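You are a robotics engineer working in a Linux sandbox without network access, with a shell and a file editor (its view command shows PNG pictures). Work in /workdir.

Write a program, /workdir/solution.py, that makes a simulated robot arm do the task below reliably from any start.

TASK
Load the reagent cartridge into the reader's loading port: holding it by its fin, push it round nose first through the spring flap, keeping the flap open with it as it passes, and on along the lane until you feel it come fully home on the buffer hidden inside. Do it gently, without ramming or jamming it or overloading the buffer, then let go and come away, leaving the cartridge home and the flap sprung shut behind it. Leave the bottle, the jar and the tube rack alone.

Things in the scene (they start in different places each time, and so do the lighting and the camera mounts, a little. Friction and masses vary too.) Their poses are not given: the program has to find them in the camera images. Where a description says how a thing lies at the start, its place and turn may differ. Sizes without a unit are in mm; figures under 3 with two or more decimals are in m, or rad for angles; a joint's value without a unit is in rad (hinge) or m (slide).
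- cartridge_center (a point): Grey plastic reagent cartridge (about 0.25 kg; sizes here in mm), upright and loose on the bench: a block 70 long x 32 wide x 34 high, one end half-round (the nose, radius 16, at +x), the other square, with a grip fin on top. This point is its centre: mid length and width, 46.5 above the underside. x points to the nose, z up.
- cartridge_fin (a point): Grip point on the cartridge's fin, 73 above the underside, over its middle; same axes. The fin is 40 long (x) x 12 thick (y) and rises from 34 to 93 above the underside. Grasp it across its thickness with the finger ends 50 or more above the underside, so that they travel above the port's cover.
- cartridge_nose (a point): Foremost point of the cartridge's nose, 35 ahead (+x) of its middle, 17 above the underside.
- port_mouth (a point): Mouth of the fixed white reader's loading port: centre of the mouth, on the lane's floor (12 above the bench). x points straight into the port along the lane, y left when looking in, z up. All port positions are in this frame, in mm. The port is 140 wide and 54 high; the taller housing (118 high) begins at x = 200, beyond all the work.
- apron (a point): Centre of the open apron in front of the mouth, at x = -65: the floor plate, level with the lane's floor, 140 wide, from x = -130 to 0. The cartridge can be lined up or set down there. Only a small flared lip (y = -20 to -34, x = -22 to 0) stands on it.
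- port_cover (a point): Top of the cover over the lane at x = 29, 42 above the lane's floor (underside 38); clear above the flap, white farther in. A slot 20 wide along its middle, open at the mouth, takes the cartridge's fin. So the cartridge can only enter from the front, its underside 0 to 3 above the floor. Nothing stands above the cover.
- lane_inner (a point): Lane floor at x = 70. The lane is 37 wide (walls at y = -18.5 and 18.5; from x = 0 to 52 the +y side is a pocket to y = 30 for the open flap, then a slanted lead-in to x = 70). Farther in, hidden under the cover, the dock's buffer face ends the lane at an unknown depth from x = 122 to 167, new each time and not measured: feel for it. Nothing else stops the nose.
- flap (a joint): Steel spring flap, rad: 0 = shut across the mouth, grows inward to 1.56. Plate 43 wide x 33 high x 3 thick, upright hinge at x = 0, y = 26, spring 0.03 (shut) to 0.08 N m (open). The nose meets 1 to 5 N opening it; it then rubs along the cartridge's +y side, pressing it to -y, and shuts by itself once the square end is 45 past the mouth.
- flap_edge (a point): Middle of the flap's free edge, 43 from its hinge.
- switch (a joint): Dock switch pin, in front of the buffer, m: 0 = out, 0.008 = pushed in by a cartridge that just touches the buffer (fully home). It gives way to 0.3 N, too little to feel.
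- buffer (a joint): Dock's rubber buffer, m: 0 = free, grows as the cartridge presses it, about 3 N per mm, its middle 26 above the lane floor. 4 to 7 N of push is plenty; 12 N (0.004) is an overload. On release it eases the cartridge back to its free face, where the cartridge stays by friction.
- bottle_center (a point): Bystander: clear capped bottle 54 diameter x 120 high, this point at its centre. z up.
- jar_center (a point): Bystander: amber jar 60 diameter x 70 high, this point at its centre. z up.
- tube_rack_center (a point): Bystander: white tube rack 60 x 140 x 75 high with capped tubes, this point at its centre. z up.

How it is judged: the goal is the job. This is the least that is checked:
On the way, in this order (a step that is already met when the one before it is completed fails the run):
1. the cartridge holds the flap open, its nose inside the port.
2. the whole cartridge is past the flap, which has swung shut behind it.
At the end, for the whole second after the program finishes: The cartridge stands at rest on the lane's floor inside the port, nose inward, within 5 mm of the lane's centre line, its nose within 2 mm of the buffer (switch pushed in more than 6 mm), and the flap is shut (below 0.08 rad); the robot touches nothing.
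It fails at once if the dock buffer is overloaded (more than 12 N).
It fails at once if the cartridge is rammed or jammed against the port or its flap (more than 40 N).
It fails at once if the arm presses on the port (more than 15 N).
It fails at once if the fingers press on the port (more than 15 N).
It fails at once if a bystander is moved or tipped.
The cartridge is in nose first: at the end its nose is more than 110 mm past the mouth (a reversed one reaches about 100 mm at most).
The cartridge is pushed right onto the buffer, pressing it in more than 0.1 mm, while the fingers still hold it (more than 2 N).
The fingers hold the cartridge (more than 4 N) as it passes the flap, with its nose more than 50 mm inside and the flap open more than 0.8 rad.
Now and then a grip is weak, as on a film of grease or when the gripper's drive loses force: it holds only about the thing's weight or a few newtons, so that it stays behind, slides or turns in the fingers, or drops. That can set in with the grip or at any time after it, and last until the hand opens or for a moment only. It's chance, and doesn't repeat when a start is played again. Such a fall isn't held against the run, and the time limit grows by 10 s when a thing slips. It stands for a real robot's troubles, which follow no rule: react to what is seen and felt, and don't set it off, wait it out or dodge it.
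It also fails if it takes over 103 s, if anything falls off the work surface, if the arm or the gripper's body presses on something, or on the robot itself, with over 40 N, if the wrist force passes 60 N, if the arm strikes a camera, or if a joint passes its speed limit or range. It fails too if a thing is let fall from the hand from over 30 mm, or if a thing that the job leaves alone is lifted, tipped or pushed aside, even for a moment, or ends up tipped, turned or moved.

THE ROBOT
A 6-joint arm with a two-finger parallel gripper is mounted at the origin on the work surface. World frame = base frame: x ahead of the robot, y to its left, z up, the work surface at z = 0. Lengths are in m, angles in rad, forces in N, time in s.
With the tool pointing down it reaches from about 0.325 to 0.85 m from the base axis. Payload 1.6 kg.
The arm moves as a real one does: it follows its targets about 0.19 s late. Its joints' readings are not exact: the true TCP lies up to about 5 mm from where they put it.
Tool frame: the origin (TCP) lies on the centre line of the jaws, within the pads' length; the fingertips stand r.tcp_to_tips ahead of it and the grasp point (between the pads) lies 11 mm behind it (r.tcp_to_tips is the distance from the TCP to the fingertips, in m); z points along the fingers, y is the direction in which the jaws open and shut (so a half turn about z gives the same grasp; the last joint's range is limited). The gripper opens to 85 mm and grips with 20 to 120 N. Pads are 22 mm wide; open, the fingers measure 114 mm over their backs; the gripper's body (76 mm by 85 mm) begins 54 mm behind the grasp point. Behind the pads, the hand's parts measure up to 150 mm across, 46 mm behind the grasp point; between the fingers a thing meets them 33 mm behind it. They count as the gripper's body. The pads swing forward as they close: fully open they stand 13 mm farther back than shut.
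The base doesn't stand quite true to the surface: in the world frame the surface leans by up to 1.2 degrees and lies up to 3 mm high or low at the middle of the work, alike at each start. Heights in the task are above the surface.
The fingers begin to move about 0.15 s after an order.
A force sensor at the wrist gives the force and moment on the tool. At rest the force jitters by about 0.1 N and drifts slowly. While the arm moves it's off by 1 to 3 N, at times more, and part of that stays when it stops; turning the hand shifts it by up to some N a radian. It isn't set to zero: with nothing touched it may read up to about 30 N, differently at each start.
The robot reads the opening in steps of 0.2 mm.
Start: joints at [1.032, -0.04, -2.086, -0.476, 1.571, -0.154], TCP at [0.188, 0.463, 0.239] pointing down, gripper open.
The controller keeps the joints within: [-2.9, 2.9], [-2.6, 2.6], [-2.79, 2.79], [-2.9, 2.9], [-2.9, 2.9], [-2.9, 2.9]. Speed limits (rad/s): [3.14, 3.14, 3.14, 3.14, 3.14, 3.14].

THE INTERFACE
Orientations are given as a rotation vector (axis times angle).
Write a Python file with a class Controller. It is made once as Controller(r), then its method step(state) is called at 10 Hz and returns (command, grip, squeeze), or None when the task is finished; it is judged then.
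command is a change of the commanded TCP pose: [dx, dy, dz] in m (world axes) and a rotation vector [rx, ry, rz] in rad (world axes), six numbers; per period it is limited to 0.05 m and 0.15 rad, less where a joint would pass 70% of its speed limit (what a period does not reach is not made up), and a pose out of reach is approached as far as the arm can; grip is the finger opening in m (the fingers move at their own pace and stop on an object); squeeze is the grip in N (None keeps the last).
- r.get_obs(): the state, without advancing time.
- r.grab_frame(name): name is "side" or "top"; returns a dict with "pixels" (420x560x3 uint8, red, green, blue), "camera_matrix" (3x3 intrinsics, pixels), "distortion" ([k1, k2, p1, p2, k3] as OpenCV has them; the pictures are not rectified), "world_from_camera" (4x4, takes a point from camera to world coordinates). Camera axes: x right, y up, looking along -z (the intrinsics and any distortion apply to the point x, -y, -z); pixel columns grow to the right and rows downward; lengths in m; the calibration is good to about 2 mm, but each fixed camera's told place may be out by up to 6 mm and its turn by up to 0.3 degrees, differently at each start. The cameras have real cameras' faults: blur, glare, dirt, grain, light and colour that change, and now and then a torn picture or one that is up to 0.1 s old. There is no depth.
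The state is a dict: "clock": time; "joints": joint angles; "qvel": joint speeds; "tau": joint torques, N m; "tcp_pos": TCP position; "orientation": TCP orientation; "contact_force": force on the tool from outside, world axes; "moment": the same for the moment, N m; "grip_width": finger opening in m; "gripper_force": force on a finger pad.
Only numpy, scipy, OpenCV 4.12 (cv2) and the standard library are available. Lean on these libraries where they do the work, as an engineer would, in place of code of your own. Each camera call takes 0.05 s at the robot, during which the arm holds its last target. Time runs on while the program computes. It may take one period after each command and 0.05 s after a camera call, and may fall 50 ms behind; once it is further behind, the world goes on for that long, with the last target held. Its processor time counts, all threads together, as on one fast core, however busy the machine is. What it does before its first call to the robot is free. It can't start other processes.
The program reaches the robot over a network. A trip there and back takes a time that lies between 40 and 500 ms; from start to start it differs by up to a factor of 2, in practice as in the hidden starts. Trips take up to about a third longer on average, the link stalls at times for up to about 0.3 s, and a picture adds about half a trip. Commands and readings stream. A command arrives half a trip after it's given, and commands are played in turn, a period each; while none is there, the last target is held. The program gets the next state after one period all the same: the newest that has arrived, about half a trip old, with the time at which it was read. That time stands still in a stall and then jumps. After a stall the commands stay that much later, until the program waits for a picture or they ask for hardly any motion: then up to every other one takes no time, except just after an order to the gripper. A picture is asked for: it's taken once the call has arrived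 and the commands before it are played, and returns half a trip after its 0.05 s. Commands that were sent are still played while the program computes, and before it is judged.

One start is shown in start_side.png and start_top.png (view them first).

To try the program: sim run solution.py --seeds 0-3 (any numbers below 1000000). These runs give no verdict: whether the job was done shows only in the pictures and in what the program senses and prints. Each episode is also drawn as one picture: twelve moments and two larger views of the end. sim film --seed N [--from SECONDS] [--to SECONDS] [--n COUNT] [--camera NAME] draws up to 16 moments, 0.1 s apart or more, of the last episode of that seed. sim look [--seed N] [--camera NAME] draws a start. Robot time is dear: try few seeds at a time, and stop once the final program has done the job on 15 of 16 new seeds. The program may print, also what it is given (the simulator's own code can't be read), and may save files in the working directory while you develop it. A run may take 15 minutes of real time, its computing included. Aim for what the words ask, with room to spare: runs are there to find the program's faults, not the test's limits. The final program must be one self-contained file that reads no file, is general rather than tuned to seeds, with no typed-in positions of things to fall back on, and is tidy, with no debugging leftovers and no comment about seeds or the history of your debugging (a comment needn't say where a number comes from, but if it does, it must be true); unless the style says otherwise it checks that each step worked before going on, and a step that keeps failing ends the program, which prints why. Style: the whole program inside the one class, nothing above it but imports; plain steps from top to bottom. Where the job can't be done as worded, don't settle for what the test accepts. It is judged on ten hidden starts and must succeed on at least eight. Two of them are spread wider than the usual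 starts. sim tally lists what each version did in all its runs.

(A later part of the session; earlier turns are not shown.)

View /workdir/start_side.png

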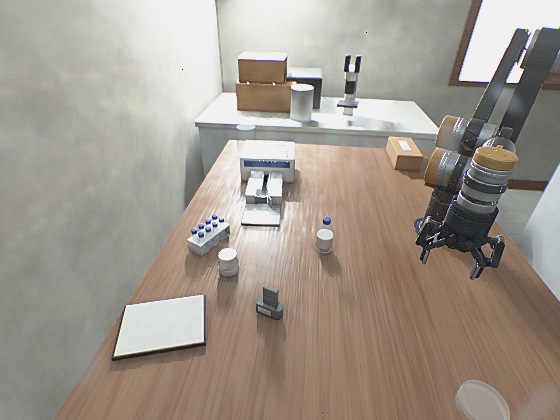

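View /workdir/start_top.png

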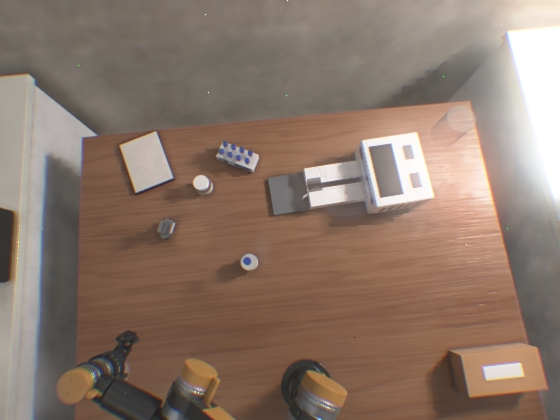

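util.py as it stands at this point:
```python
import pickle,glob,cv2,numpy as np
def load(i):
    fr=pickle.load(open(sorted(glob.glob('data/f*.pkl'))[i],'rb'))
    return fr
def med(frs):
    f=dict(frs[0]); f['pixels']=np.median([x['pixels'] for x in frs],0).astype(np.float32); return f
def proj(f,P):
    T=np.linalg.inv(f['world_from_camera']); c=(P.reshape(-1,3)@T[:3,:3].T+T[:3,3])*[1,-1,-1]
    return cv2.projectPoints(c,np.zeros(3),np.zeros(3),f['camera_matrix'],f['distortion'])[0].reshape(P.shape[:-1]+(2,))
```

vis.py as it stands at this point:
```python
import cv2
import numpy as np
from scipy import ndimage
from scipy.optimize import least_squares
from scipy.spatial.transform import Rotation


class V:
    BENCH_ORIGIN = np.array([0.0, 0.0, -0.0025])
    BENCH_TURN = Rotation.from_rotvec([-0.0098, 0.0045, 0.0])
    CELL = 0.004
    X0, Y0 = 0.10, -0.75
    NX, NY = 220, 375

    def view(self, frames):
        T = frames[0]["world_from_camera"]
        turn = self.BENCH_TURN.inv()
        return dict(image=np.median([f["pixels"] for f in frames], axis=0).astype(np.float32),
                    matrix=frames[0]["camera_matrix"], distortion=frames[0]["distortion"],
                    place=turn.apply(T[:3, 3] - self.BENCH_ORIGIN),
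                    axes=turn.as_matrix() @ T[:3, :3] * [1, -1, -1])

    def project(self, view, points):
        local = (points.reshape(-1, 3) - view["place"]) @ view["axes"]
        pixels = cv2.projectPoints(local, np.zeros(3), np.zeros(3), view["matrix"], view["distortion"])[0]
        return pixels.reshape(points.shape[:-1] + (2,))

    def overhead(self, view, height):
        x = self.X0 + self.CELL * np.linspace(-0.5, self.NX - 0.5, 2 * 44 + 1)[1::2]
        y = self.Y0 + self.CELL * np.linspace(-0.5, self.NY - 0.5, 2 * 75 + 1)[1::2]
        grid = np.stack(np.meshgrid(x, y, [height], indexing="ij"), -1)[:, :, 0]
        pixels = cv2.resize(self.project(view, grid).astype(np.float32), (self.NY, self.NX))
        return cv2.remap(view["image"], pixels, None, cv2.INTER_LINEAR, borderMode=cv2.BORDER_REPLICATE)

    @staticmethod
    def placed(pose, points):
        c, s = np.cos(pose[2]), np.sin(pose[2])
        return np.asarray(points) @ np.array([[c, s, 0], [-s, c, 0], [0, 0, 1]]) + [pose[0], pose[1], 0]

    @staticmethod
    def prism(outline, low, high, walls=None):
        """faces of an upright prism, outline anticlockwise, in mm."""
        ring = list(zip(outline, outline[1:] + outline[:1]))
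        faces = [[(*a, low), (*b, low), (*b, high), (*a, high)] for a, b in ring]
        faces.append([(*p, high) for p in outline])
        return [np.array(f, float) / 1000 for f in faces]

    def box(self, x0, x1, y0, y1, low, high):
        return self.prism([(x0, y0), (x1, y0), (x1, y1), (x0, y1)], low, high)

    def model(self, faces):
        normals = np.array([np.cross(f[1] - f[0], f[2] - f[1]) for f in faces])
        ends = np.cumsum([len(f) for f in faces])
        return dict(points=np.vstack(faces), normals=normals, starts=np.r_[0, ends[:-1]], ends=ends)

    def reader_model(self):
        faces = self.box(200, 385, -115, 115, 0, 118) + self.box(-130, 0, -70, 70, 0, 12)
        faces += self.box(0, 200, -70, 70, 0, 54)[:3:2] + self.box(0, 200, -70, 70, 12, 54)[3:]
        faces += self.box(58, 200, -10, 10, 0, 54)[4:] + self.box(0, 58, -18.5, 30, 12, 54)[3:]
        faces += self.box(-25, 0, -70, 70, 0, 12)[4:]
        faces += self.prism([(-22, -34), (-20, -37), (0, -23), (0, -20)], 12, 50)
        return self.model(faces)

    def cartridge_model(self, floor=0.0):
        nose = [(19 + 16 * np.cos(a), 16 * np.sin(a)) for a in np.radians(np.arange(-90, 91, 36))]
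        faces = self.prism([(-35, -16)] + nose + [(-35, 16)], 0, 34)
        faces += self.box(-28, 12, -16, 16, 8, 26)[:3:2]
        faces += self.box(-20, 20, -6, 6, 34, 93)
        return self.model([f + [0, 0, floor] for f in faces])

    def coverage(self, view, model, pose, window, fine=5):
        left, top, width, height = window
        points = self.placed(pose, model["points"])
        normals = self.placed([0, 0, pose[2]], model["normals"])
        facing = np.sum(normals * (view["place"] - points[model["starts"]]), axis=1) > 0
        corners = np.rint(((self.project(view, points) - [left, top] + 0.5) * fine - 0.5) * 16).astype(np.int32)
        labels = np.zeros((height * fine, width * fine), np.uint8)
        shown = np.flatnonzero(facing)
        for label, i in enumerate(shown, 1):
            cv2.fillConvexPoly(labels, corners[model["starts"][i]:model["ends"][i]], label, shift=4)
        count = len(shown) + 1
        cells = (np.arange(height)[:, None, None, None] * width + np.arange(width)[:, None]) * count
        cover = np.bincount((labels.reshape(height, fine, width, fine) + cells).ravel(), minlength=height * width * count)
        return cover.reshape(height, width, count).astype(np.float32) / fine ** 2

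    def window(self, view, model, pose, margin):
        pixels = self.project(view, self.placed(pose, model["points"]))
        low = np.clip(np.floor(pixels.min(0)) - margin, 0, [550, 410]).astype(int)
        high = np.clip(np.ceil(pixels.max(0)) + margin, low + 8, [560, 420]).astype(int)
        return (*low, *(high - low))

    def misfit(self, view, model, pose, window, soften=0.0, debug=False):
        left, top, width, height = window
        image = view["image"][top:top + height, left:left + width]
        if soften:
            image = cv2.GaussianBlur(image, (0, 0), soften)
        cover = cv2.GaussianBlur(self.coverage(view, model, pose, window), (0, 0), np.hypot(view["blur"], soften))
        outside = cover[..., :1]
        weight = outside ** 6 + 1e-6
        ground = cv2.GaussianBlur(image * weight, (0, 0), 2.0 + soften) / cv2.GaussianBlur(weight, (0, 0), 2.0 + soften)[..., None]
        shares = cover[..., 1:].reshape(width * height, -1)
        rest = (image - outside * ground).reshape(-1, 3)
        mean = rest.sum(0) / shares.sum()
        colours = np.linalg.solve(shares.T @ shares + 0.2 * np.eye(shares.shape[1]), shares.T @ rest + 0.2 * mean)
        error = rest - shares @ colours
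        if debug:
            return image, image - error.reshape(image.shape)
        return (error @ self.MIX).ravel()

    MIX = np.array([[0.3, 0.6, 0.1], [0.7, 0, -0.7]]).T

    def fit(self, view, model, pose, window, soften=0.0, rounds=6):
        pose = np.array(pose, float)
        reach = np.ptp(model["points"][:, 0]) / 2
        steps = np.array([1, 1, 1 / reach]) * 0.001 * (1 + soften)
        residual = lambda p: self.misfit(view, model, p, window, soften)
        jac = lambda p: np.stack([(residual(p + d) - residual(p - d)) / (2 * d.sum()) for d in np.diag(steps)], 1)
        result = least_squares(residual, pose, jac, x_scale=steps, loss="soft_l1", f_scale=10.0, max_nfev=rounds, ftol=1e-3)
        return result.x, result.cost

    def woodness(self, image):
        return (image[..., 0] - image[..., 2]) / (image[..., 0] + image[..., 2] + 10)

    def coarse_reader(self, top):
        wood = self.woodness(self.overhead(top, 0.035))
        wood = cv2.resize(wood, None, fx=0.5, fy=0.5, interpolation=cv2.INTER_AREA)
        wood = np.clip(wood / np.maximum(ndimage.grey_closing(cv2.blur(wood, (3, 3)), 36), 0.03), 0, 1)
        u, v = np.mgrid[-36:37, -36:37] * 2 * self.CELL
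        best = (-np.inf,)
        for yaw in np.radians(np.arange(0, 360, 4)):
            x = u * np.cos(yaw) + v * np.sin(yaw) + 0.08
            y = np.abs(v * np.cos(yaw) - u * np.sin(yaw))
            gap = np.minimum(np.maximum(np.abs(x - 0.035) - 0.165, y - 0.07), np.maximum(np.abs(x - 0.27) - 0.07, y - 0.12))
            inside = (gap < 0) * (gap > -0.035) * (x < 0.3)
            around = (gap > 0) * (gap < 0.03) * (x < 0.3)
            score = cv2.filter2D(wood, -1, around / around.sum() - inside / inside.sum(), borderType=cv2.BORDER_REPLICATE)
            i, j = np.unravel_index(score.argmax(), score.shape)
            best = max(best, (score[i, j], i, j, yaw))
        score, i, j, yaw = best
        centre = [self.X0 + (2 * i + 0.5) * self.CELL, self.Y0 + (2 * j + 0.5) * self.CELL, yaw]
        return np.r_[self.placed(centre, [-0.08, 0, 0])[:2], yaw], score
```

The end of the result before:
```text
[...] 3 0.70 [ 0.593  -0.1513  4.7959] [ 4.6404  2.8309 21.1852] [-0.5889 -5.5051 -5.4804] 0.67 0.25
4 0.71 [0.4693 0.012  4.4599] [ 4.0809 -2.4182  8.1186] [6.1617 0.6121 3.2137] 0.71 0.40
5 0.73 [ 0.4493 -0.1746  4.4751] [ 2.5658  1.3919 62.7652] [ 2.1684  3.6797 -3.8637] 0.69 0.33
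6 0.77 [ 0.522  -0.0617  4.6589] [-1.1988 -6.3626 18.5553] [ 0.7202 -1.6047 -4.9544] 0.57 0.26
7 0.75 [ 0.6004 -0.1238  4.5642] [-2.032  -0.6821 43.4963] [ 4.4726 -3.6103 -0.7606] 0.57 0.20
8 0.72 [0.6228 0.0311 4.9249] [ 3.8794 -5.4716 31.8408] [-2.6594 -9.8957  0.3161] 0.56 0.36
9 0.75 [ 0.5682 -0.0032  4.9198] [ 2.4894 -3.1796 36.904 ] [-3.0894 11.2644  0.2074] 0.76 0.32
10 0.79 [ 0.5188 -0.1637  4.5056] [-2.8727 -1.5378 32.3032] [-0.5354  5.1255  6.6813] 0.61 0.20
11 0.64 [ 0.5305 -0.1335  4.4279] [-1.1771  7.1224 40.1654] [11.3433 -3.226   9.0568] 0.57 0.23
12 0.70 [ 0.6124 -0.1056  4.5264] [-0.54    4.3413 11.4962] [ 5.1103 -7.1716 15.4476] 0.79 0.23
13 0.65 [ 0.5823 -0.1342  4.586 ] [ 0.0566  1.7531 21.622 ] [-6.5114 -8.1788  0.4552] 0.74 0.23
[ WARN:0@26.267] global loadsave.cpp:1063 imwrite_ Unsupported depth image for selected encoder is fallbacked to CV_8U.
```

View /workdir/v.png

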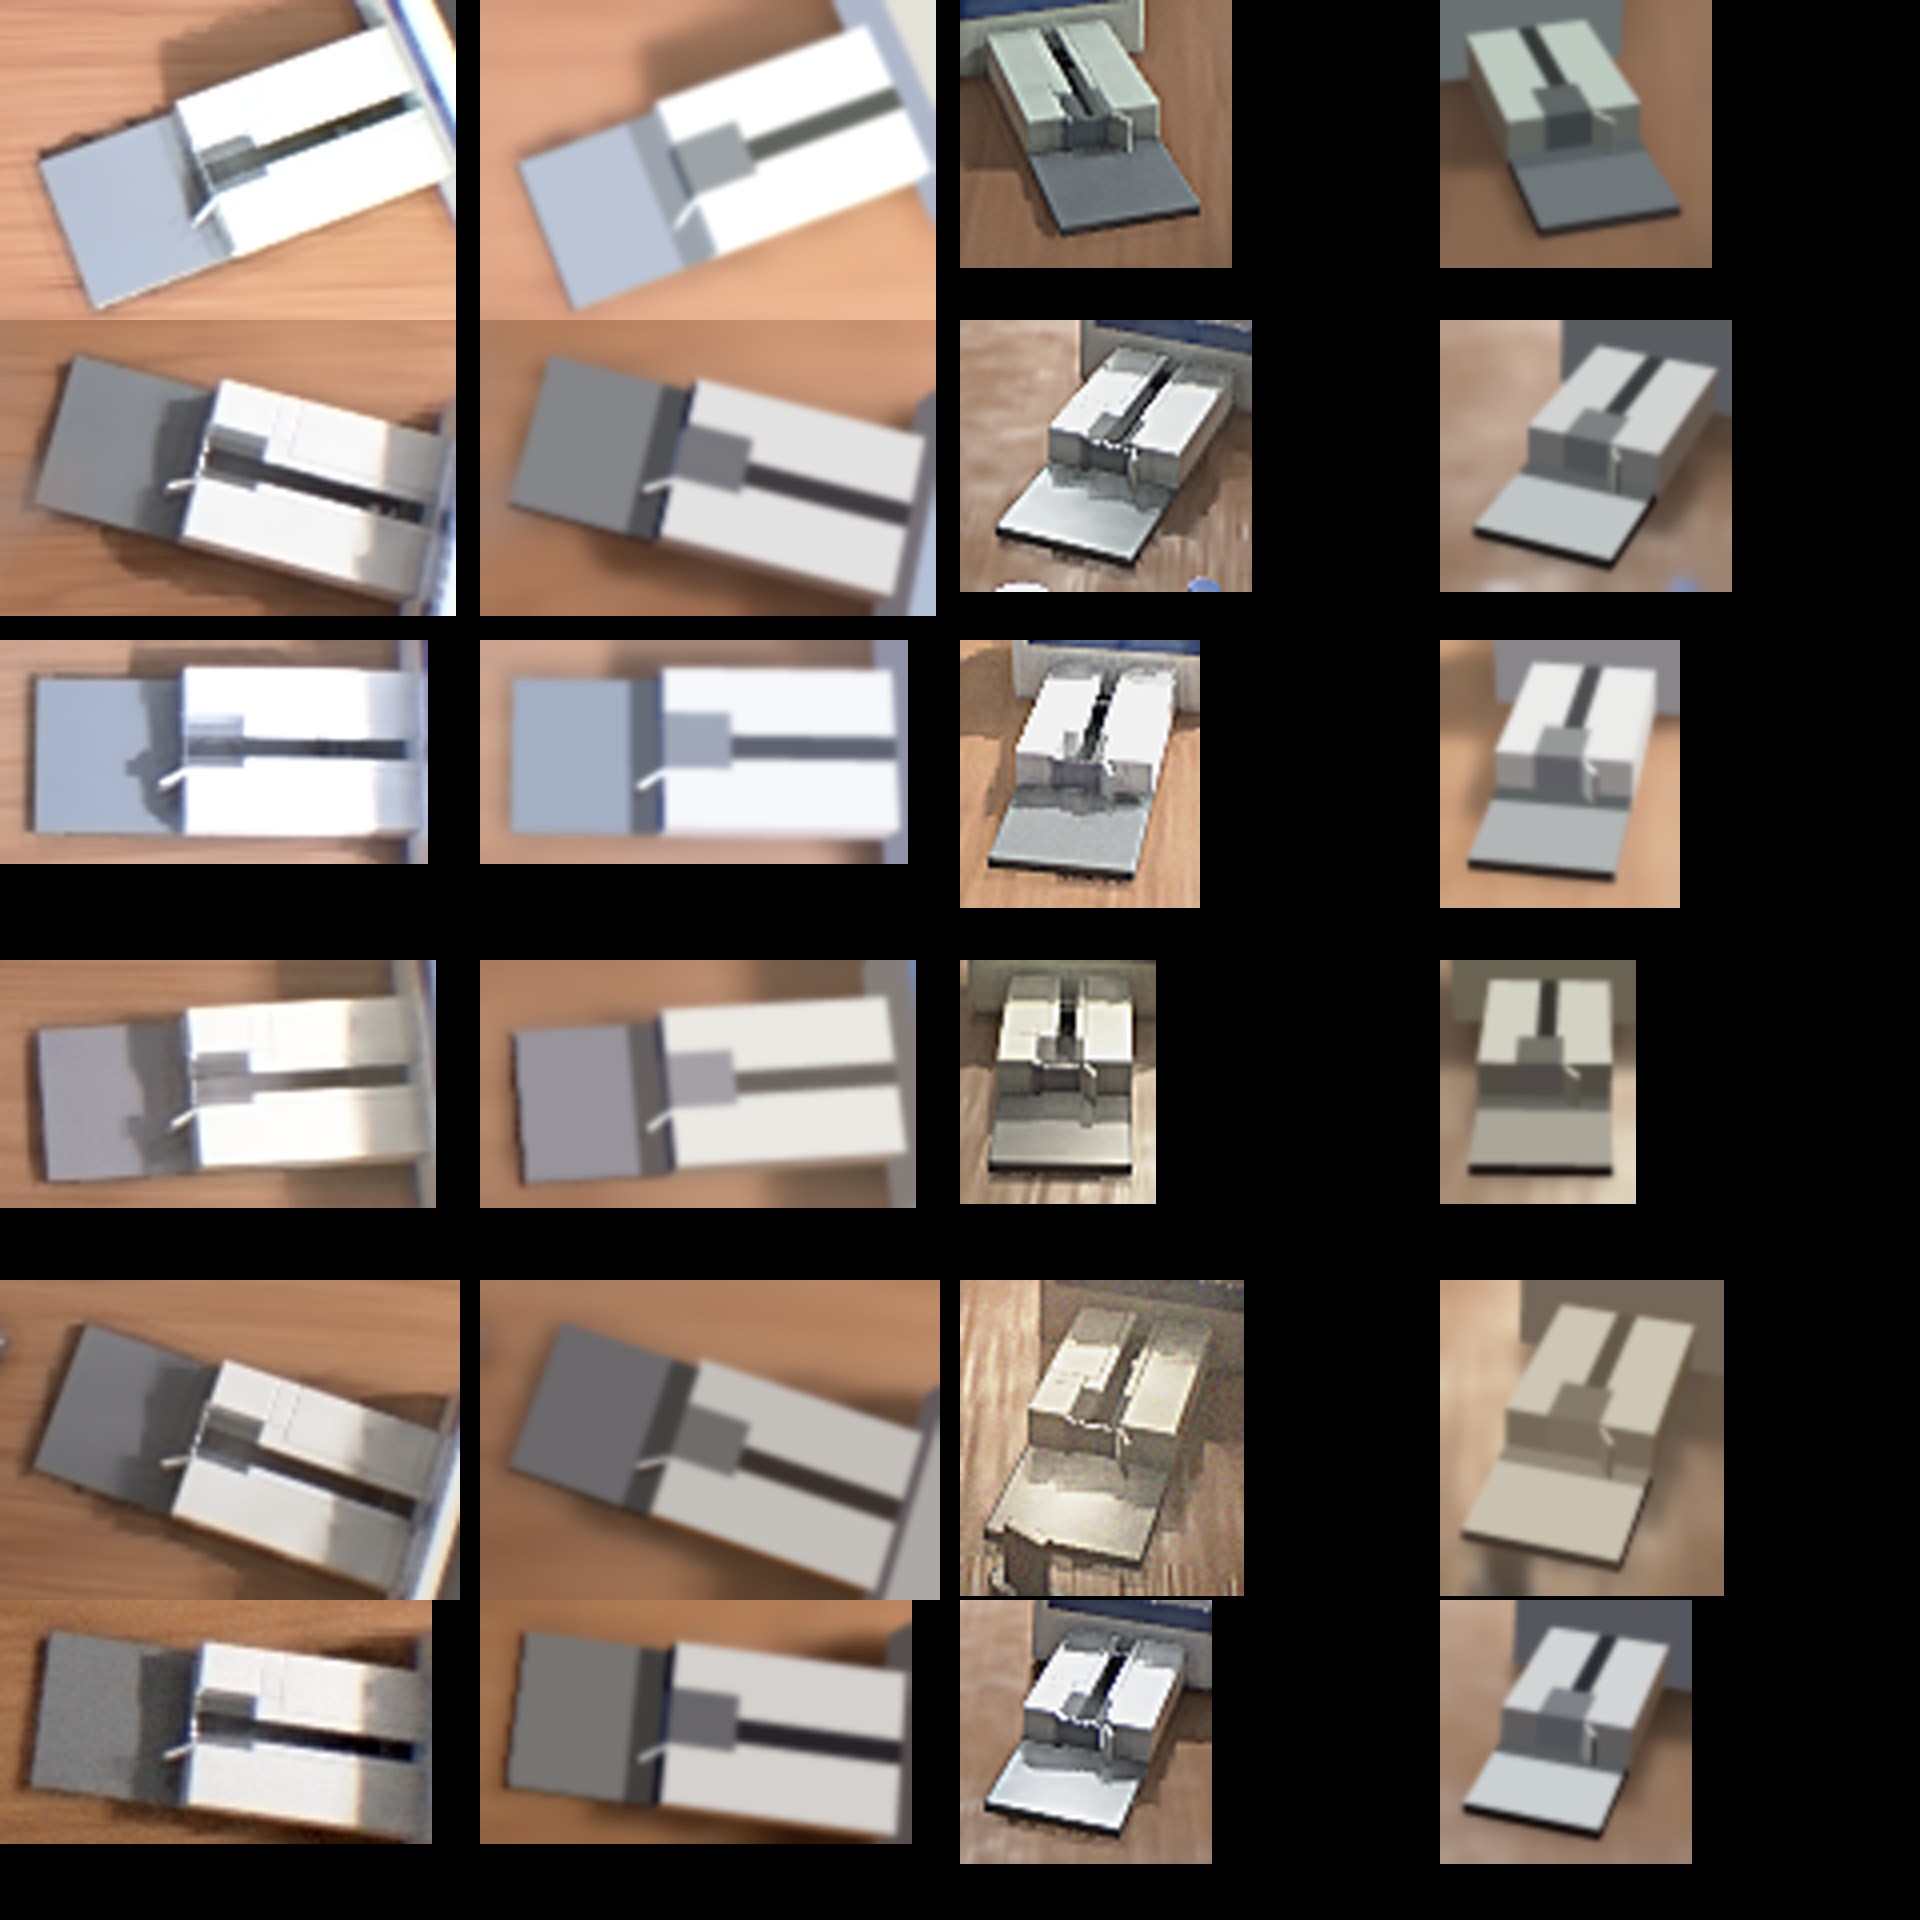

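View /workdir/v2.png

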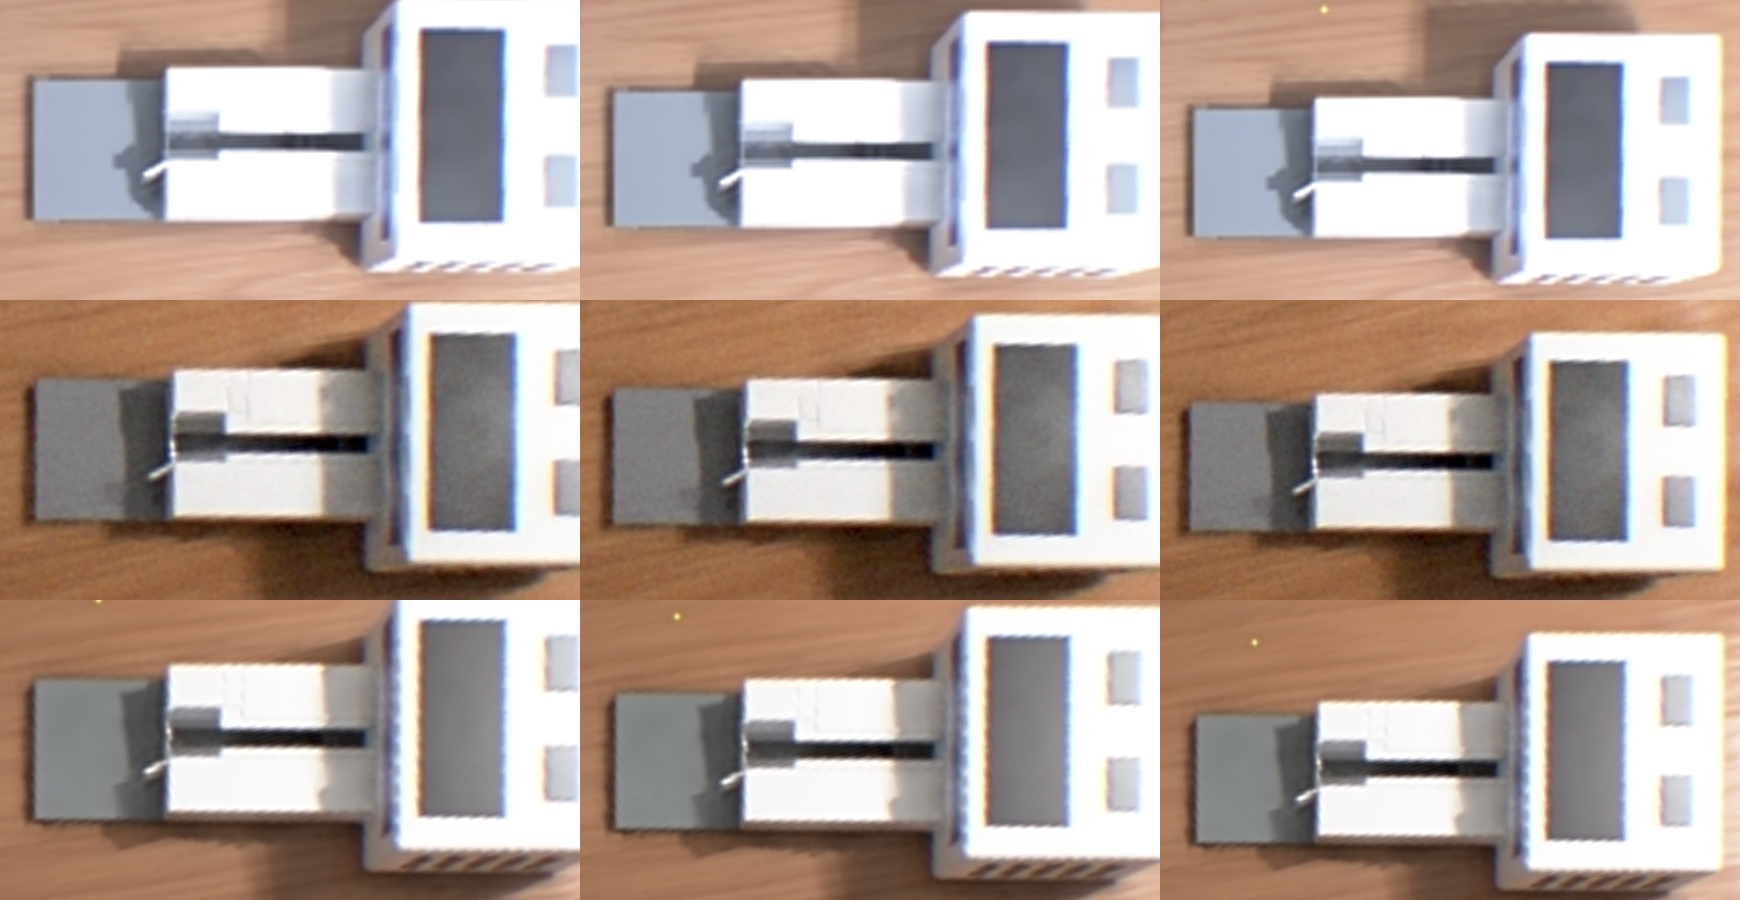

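```bash
cd /workdir; python3 - <<'E'
s=open('vis.py').read()
s=s.replace("self.box(200, 385, -115, 115, 0, 118)","self.box(200, 400, -120, 120, 0, 118)")
s=s.replace("""self.box(58, 200, -10, 10, 0, 54)[4:] + self.box(0, 58, -18.5, 30, 12, 54)[3:]""","""self.box(0, 52, -18.5, 30, 12, 54)[3:] + self.box(0, 52, -10, 10, 0, 54)[4:] + self.box(52, 200, -10, 10, 0, 54)[4:]""")
s=s.replace("        faces += self.box(-25, 0, -70, 70, 0, 12)[4:]\n","")
s=s.replace("""        return (error @ self.MIX).ravel()""","""        error = (error @ self.MIX).reshape(height, width, 2)
        return (error - 0.8 * cv2.GaussianBlur(error, (0, 0), 2.5 + soften)).ravel()""")
s+='''
    def cartridge_spots(self, top, reader):
        image = self.overhead(top, 0.035)
        x, y = np.mgrid[:self.NX, :self.NY] * self.CELL + np.array([self.X0, self.Y0])[:, None, None]
        spot = cv2.GaussianBlur(image, (0, 0), 2.0)
        around = cv2.medianBlur(image.astype(np.uint8), 31).astype(np.float32)
        greyer = 1 - np.abs(self.woodness(spot)) / np.maximum(self.woodness(around), 0.03)
        darker = 1 - spot[..., 0] / (around[..., 0] + 1)
        score = np.clip(greyer, 0, 1) * np.clip(darker, 0, 1)
        local = self.placed([0, 0, -reader[2]], np.dstack([x - reader[0], y - reader[1], 0 * x]))
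        score[(local[..., 0] > -0.145) & (local[..., 0] < 0.46) & (np.abs(local[..., 1]) < np.where(local[..., 0] < 0.17, 0.09, 0.16))] = 0
        score[(np.hypot(x, y) > 0.87) | (x < 0.27)] = 0
        peaks = (score == ndimage.maximum_filter(score, 15)) & (score > 0.02)
        order = np.argsort(-score[peaks])[:4]
        return np.c_[x[peaks], y[peaks], score[peaks]][order]
'''
open('vis.py','w').write(s)
E
cat > t2.py <<'E'
from vis import *; from util import load; import time
np.set_printoptions(precision=3,suppress=True,linewidth=170)
v=V(); M=v.reader_model(); C=v.cartridge_model(); rows=[]; O=[]
for i in range(14):
    fr=load(i); top=v.view(fr['top']); side=v.view(fr['side']); top['blur']=.7; side['blur']=.5
    p,sc=v.coarse_reader(top)
    R=v.model(v.box(-130,190,-70,70,0,54))
    w=v.window(top,R,p,6); p1,c=v.fit(top,M,p,w,1.5); p2,c=v.fit(top,M,p1,w)
    ws=v.window(side,R,p2,6); q1,c=v.fit(side,M,p2,ws,1.5); q2,c=v.fit(side,M,q1,ws)
    S=v.cartridge_spots(top,p2); print(i,(q2-p2)*1e3,S.ravel())
    t=time.process_time()
    B=v.model(v.box(-35,35,-35,35,0,34)+v.box(-20,20,-20,20,34,93))
    c0=np.r_[S[0,:2],0]; w=v.window(top,B,c0,4)
    f=[v.fit(top,C,c0+[0,0,a],w,1.,4) for a in np.radians([0,45,90,135])]
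    c1=min(f,key=lambda x:x[1])[0]
    ws=v.window(side,B,c1+(q2-p2)*[1,1,0],4); im=[]
    for fl in (0,np.pi):
        a,ca=v.fit(top,C,c1+[0,0,fl],w,0,8)
        b,cb=v.fit(side,C,a+(q2-p2),ws,1.,4); b,cb=v.fit(side,C,b,ws,0,8)
        print('    ',a,'%.0f'%ca,(b-a-(q2-p2))*1e3,'%.0f'%cb,'%.2f'%(time.process_time()-t))
        im+=[v.misfit(top,C,a,w,debug=True),v.misfit(side,C,b,ws,debug=True)]
    im=[im[0][0],im[0][1],im[2][1],im[1][0],im[1][1],im[3][1]]
    rows.append(np.hstack([cv2.resize(a,(160,200 ),interpolation=cv2.INTER_CUBIC) for a in im]))
cv2.imwrite('v.png',np.hstack([np.vstack(rows[:7]),np.vstack(rows[7:])]).clip(0,255)[...,::-1].astype(np.uint8))
E
export OMP_NUM_THREADS=1 OPENBLAS_NUM_THREADS=1; python3 t2.py
```

View /workdir/v.png

```text
0 [  3.553 -11.285  -3.365] [0.824 0.142 0.264 0.696 0.502 0.253 0.868 0.05  0.251 0.608 0.306 0.238]
     [0.837 0.139 2.237] 68921 [  -6.837    0.035 -147.782] 128764 0.18
     [0.835 0.139 5.268] 70643 [ -4.241  -1.461 -84.659] 129999 0.27
1 [-6.784  2.21  -5.443] [0.712 0.49  0.247 0.84  0.114 0.215 0.836 0.182 0.212 0.836 0.15  0.211]
     [0.714 0.498 1.35 ] 106432 [  3.843  -2.311 360.703] 203525 0.35
     [0.716 0.501 4.635] 103383 [  1.678  -4.419 274.252] 213516 0.59
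2 [ 2.86  -3.441 -3.829] [0.444 0.286 0.255 0.556 0.234 0.24  0.708 0.47  0.233 0.808 0.138 0.23 ]
     [0.449 0.295 2.425] 64801 [  -0.306   10.001 -426.14 ] 182121 0.42
     [0.448 0.298 5.448] 66755 [   1.955    8.156 -347.899] 179928 0.61
3 [-0.746 -6.624 -6.574] [0.5   0.406 0.316 0.416 0.106 0.279 0.708 0.478 0.222 0.708 0.126 0.188]
     [0.501 0.406 2.607] 61428 [  -2.526   11.742 -452.904] 119657 0.23
     [0.504 0.411 5.727] 56374 [  -4.898    7.656 -340.785] 122519 0.37
4 [ 6.389  3.04  -0.034] [0.492 0.418 0.357 0.516 0.226 0.322 0.708 0.466 0.239 0.72  0.142 0.235]
     [0.491 0.419 1.645] 51491 [  1.789  -7.369 106.612] 83595 0.17
     [0.49  0.424 4.738] 44394 [  1.601 -11.091 212.319] 84175 0.26
5 [ 1.539  6.13  -1.951] [0.548 0.246 0.296 0.792 0.178 0.273 0.796 0.146 0.272 0.8   0.114 0.265]
     [0.543 0.233 0.787] 21159 [ -0.114  -3.861 116.774] 148512 0.28
     [0.543 0.233 3.92 ] 19323 [-0.419 -4.308 56.338] 132488 0.39
6 [ 0.579 -1.792 -8.334] [0.788 0.086 0.369 0.404 0.162 0.305 0.496 0.402 0.278 0.86  0.078 0.251]
     [0.778 0.086 1.765] 105839 [ -0.907 -12.351 -62.73 ] 115264 0.26
     [0.778 0.09  4.936] 105112 [  1.972  -6.04  182.234] 117592 0.39
7 [ 4.294 -1.928 -4.378] [0.456 0.146 0.334 0.76  0.134 0.223 0.836 0.118 0.221 0.712 0.458 0.22 ]
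     [0.459 0.138 1.302] 22014 [-0.369  0.068 14.595] 137087 0.21
     [0.459 0.137 4.51 ] 24304 [ -0.292  -0.942 -46.498] 149703 0.38
8 [-3.173 -7.05   0.568] [0.484 0.294 0.369 0.816 0.134 0.272 0.72  0.442 0.254 0.76  0.278 0.245]
     [0.489 0.286 1.703] 14304 [ -1.258  -2.796 -31.208] 50739 0.18
     [0.489 0.284 4.816] 15716 [ -1.578  -1.049 -11.148] 57871 0.30
9 [-3.357 10.657  1.939] [0.808 0.118 0.286 0.728 0.442 0.184 0.712 0.498 0.182 0.488 0.194 0.177]
     [ 0.81   0.109 -0.3  ] 101911 [ 1.132  6.891 63.475] 110086 0.25
     [0.808 0.11  2.946] 98043 [  8.542  -5.84  202.264] 103242 0.34
10 [ 0.472  3.738 -6.382] [0.44  0.454 0.319 0.836 0.166 0.26  0.844 0.13  0.241 0.416 0.226 0.236]
     [0.444 0.446 2.129] 22772 [  0.208  -4.717 -15.68 ] 63368 0.32
     [0.447 0.441 5.281] 14523 [-2.923  0.138 26.115] 48638 0.52
11 [ 12.103  -4.416 -13.56 ] [0.552 0.37  0.292 0.58  0.154 0.268 0.816 0.106 0.126 0.812 0.074 0.125]
     [0.552 0.369 1.538] 67256 [ -3.     -0.057 144.248] 95206 0.25
     [0.553 0.374 4.723] 60531 [-2.945 -7.056 94.869] 91758 0.46
12 [ 5.211 -8.005  2.894] [0.576 0.394 0.352 0.512 0.286 0.234 0.836 0.222 0.209 0.704 0.498 0.201]
     [0.581 0.397 2.376] 79445 [  2.252  -2.963 -38.63 ] 98831 0.24
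     [0.583 0.398 5.337] 76728 [ 0.573 -4.228  8.458] 98627 0.36
13 [-6.87  -7.636 -1.944] [0.828 0.162 0.235 0.476 0.214 0.235 0.712 0.486 0.214 0.82  0.202 0.212]
     [0.832 0.169 1.527] 61461 [  1.534  10.925 213.486] 126603 0.30
     [0.837 0.169 4.691] 59648 [  7.57   -8.096 152.375] 127921 0.51
```

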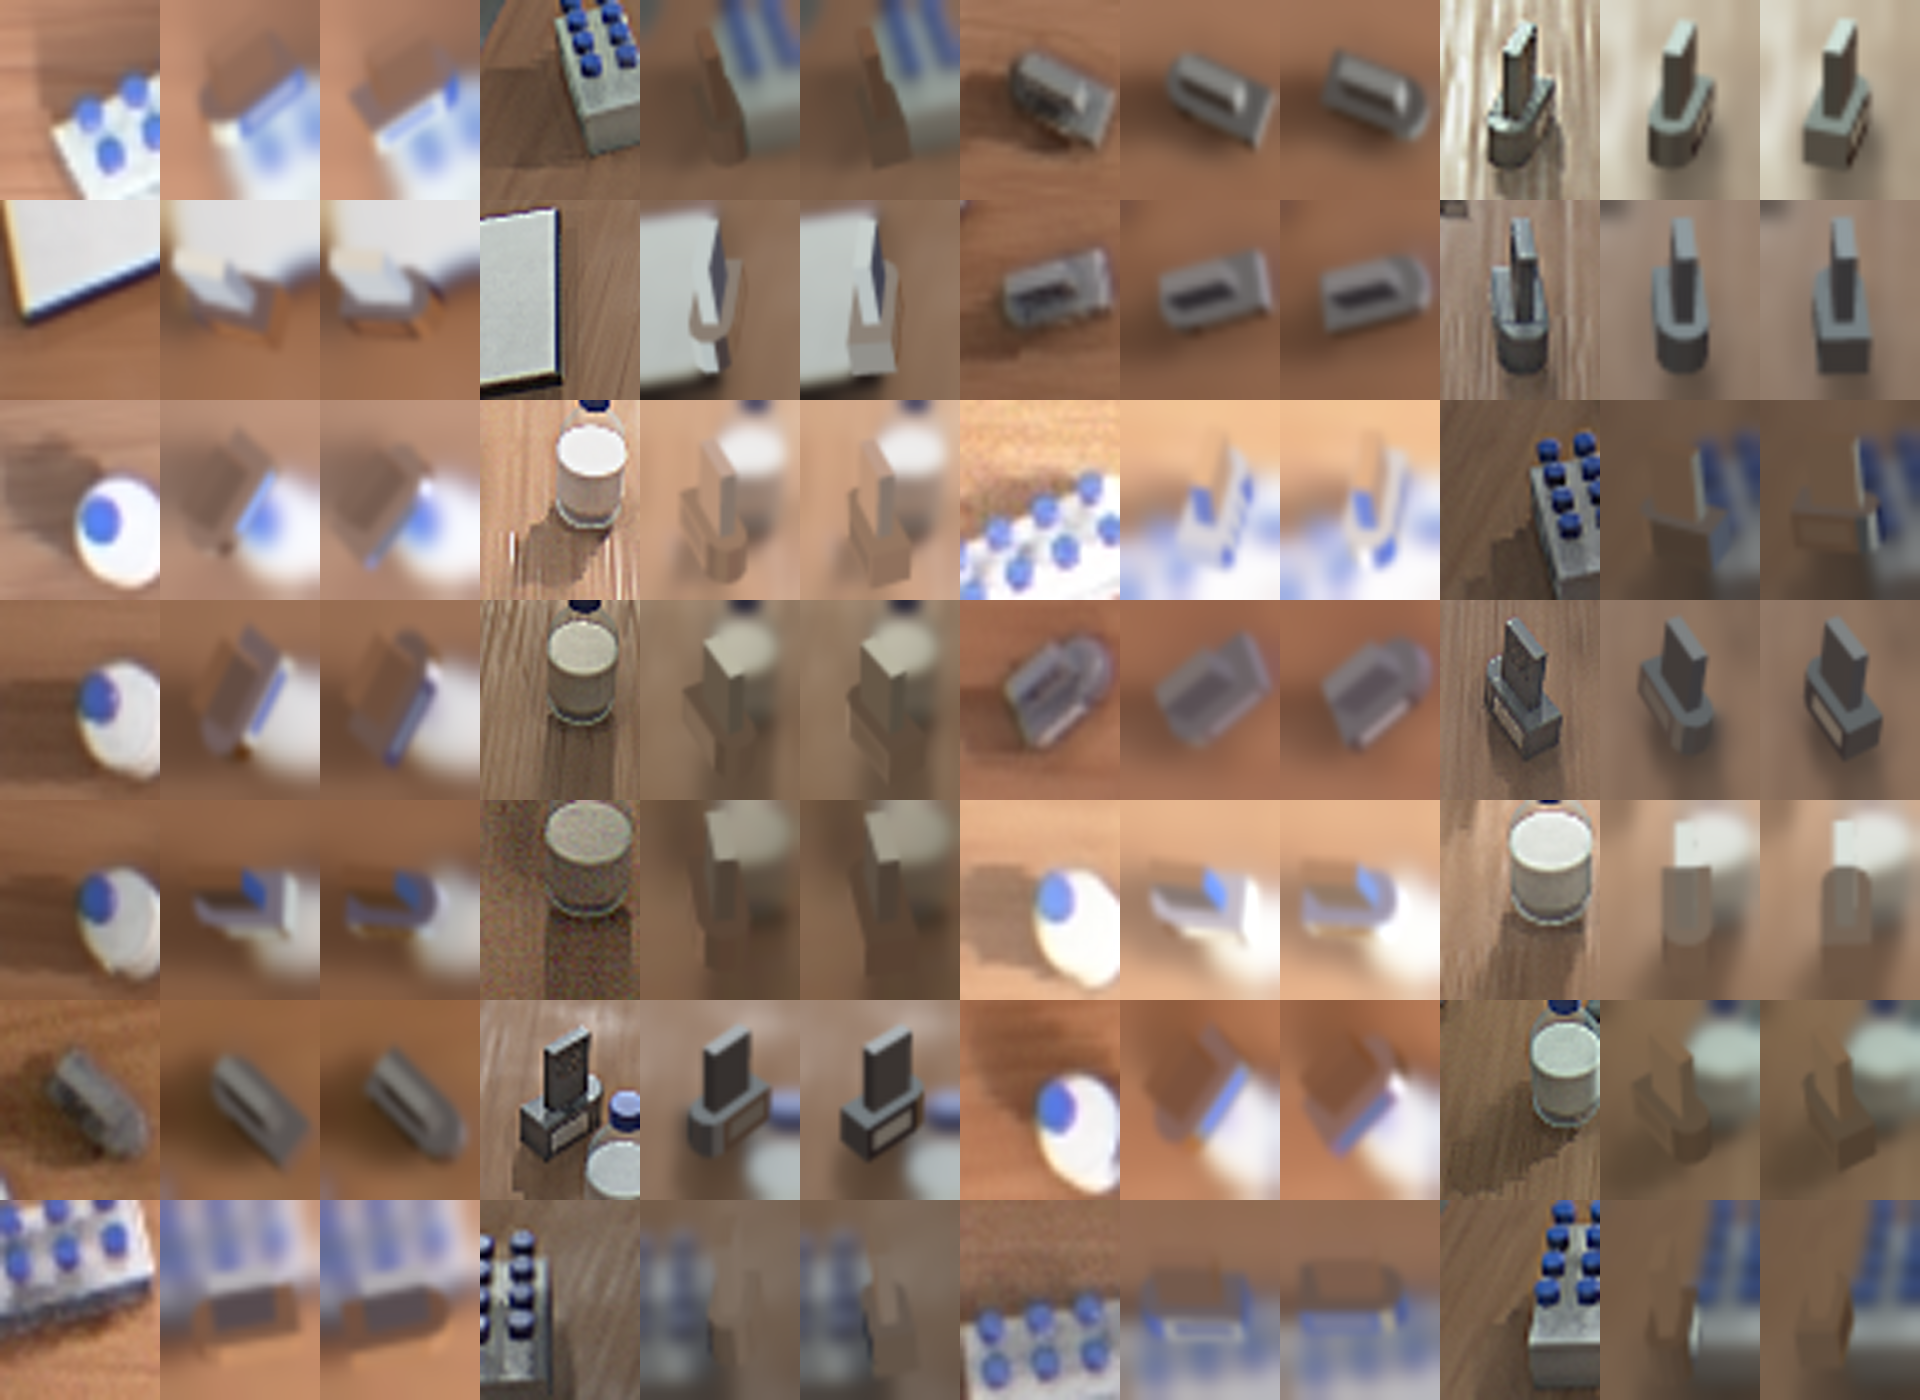

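```bash
cd /workdir; python3 - <<'E'
s=open('vis.py').read()
s=s.replace("spot = cv2.GaussianBlur(image, (0, 0), 2.0)","spot = cv2.GaussianBlur(image, (0, 0), 0.6)")
s=s.replace("score = np.clip(greyer, 0, 1) * np.clip(darker, 0, 1)","""score = np.clip(2.5 * greyer - 0.75, 0, 1) * np.clip(darker * 6, 0, 1)
        white = np.clip(2.5 * greyer - 0.75, 0, 1) * np.clip(-darker * 6, 0, 1) + np.clip(-self.woodness(spot) * 6 - 0.6, 0, 1)
        score = cv2.GaussianBlur(score, (0, 0), 3.0) - 2 * cv2.GaussianBlur(white, (0, 0), 5.0)""")
open('vis.py','w').write(s)
E
export OMP_NUM_THREADS=1 OPENBLAS_NUM_THREADS=1; python3 t2.py
```

View /workdir/v.png

```text
0 [  3.553 -11.285  -3.365] [0.628 0.282 0.841 0.428 0.006 0.088 0.524 0.038 0.082 0.7   0.474 0.073]
     [0.618 0.288 2.426] 25288 [  0.202   1.036 -69.233] 47768 0.27
     [0.618 0.288 5.51 ] 16206 [ 0.054 -0.162 18.617] 33421 0.41
1 [-6.784  2.21  -5.443] [ 0.512  0.258  0.567  0.348 -0.75   0.256  0.756  0.13   0.105  0.636  0.006  0.07 ]
     [0.514 0.26  2.258] 40447 [ -0.509  -1.952 -55.671] 131904 0.26
     [0.514 0.26  5.383] 36365 [-0.946 -2.573 -1.044] 113811 0.38
2 [ 2.86  -3.441 -3.829] [0.56  0.222 0.609 0.512 0.046 0.075 0.452 0.742 0.063 0.62  0.034 0.054]
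     [0.565 0.224 1.026] 28979 [ -1.541   2.729 100.346] 145813 0.23
     [0.565 0.224 4.168] 26892 [-1.258  2.214 51.507] 120655 0.35
3 [-0.746 -6.624 -6.574] [ 0.42   0.094  0.55   0.724  0.19   0.129  0.612 -0.006  0.109  0.564 -0.01   0.099]
     [0.429 0.083 2.459] 22740 [  -0.597    3.807 -118.424] 150281 0.24
     [0.431 0.082 5.547] 23387 [-1.755  3.824  0.519] 117316 0.41
4 [ 6.389  3.04  -0.034] [0.532 0.214 0.854 0.704 0.462 0.063 0.548 0.138 0.054 0.456 0.162 0.046]
     [0.527 0.217 2.503] 21465 [ -2.129  -2.555 -76.695] 177121 0.27
     [0.527 0.217 5.613] 15997 [ -1.72   -3.207 -10.947] 164049 0.41
5 [ 1.539  6.13  -1.951] [ 0.54   0.226  0.766  0.416 -0.75   0.16   0.792  0.162  0.122  0.52  -0.046  0.108]
     [0.543 0.232 0.755] 17511 [   2.724    0.001 -100.241] 142452 0.18
     [0.543 0.232 3.908] 15395 [ 0.027 -3.191 63.452] 129189 0.28
6 [ 0.579 -1.792 -8.334] [0.412 0.158 0.787 0.784 0.102 0.397 0.316 0.746 0.235 0.46  0.738 0.109]
     [0.414 0.162 1.246] 21813 [-1.301  5.996 72.901] 24920 0.21
     [0.415 0.161 4.421] 21086 [-2.92   5.127 80.962] 27520 0.31
7 [ 4.294 -1.928 -4.378] [0.46  0.138 0.731 0.272 0.746 0.117 0.36  0.746 0.108 0.564 0.026 0.072]
     [0.46  0.137 1.261] 21217 [-1.124  0.86  60.072] 153789 0.21
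     [0.46  0.136 4.4  ] 22885 [-1.382 -0.387 61.989] 166215 0.30
8 [-3.173 -7.05   0.568] [0.488 0.278 0.717 0.812 0.15  0.076 0.524 0.058 0.074 0.54  0.158 0.059]
     [0.489 0.284 1.685] 13908 [ -1.466   0.002 -15.293] 51954 0.24
     [0.489 0.283 4.81 ] 14951 [-1.608 -0.318 -4.206] 59038 0.36
9 [-3.357 10.657  1.939] [0.488 0.19  0.671 0.716 0.474 0.185 0.812 0.094 0.178 0.576 0.146 0.032]
     [0.489 0.184 1.722] 37384 [ -1.252  -0.201 -26.732] 65966 0.23
     [0.489 0.182 4.829] 35733 [-1.272 -1.416  1.032] 61797 0.36
10 [ 0.472  3.738 -6.382] [ 0.448  0.438  0.894  0.712  0.458  0.083  0.764  0.114  0.078  0.588 -0.03   0.071]
     [0.447 0.439 2.152] 17523 [ -2.922   2.966 -38.337] 64186 0.28
     [0.448 0.44  5.253] 14307 [-3.428  1.649 50.402] 49463 0.45
11 [ 12.103  -4.416 -13.56 ] [0.592 0.138 0.866 0.708 0.454 0.231 0.816 0.102 0.193 0.272 0.746 0.159]
     [0.593 0.137 2.063] 17724 [  0.421  -1.808 -47.294] 133011 0.26
     [0.593 0.136 5.208] 25462 [   0.508   -2.151 -100.665] 153969 0.38
12 [ 5.211 -8.005  2.894] [ 0.5    0.286  0.765  0.272 -0.75   0.224  0.544  0.018  0.089  0.708  0.47   0.077]
     [ 0.508  0.284 -0.178] 39218 [-6.567  3.682  0.703] 123677 0.26
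     [0.507 0.284 2.975] 30052 [ -6.074   3.194 -57.53 ] 121001 0.38
13 [-6.87  -7.636 -1.944] [ 0.608  0.246  0.76   0.324 -0.75   0.316  0.452 -0.742  0.177  0.464 -0.29   0.142]
     [0.601 0.254 2.324] 18353 [ -0.118   0.258 -67.038] 76078 0.24
     [0.601 0.254 5.438] 13199 [ 0.191 -1.051 29.418] 68287 0.34
```

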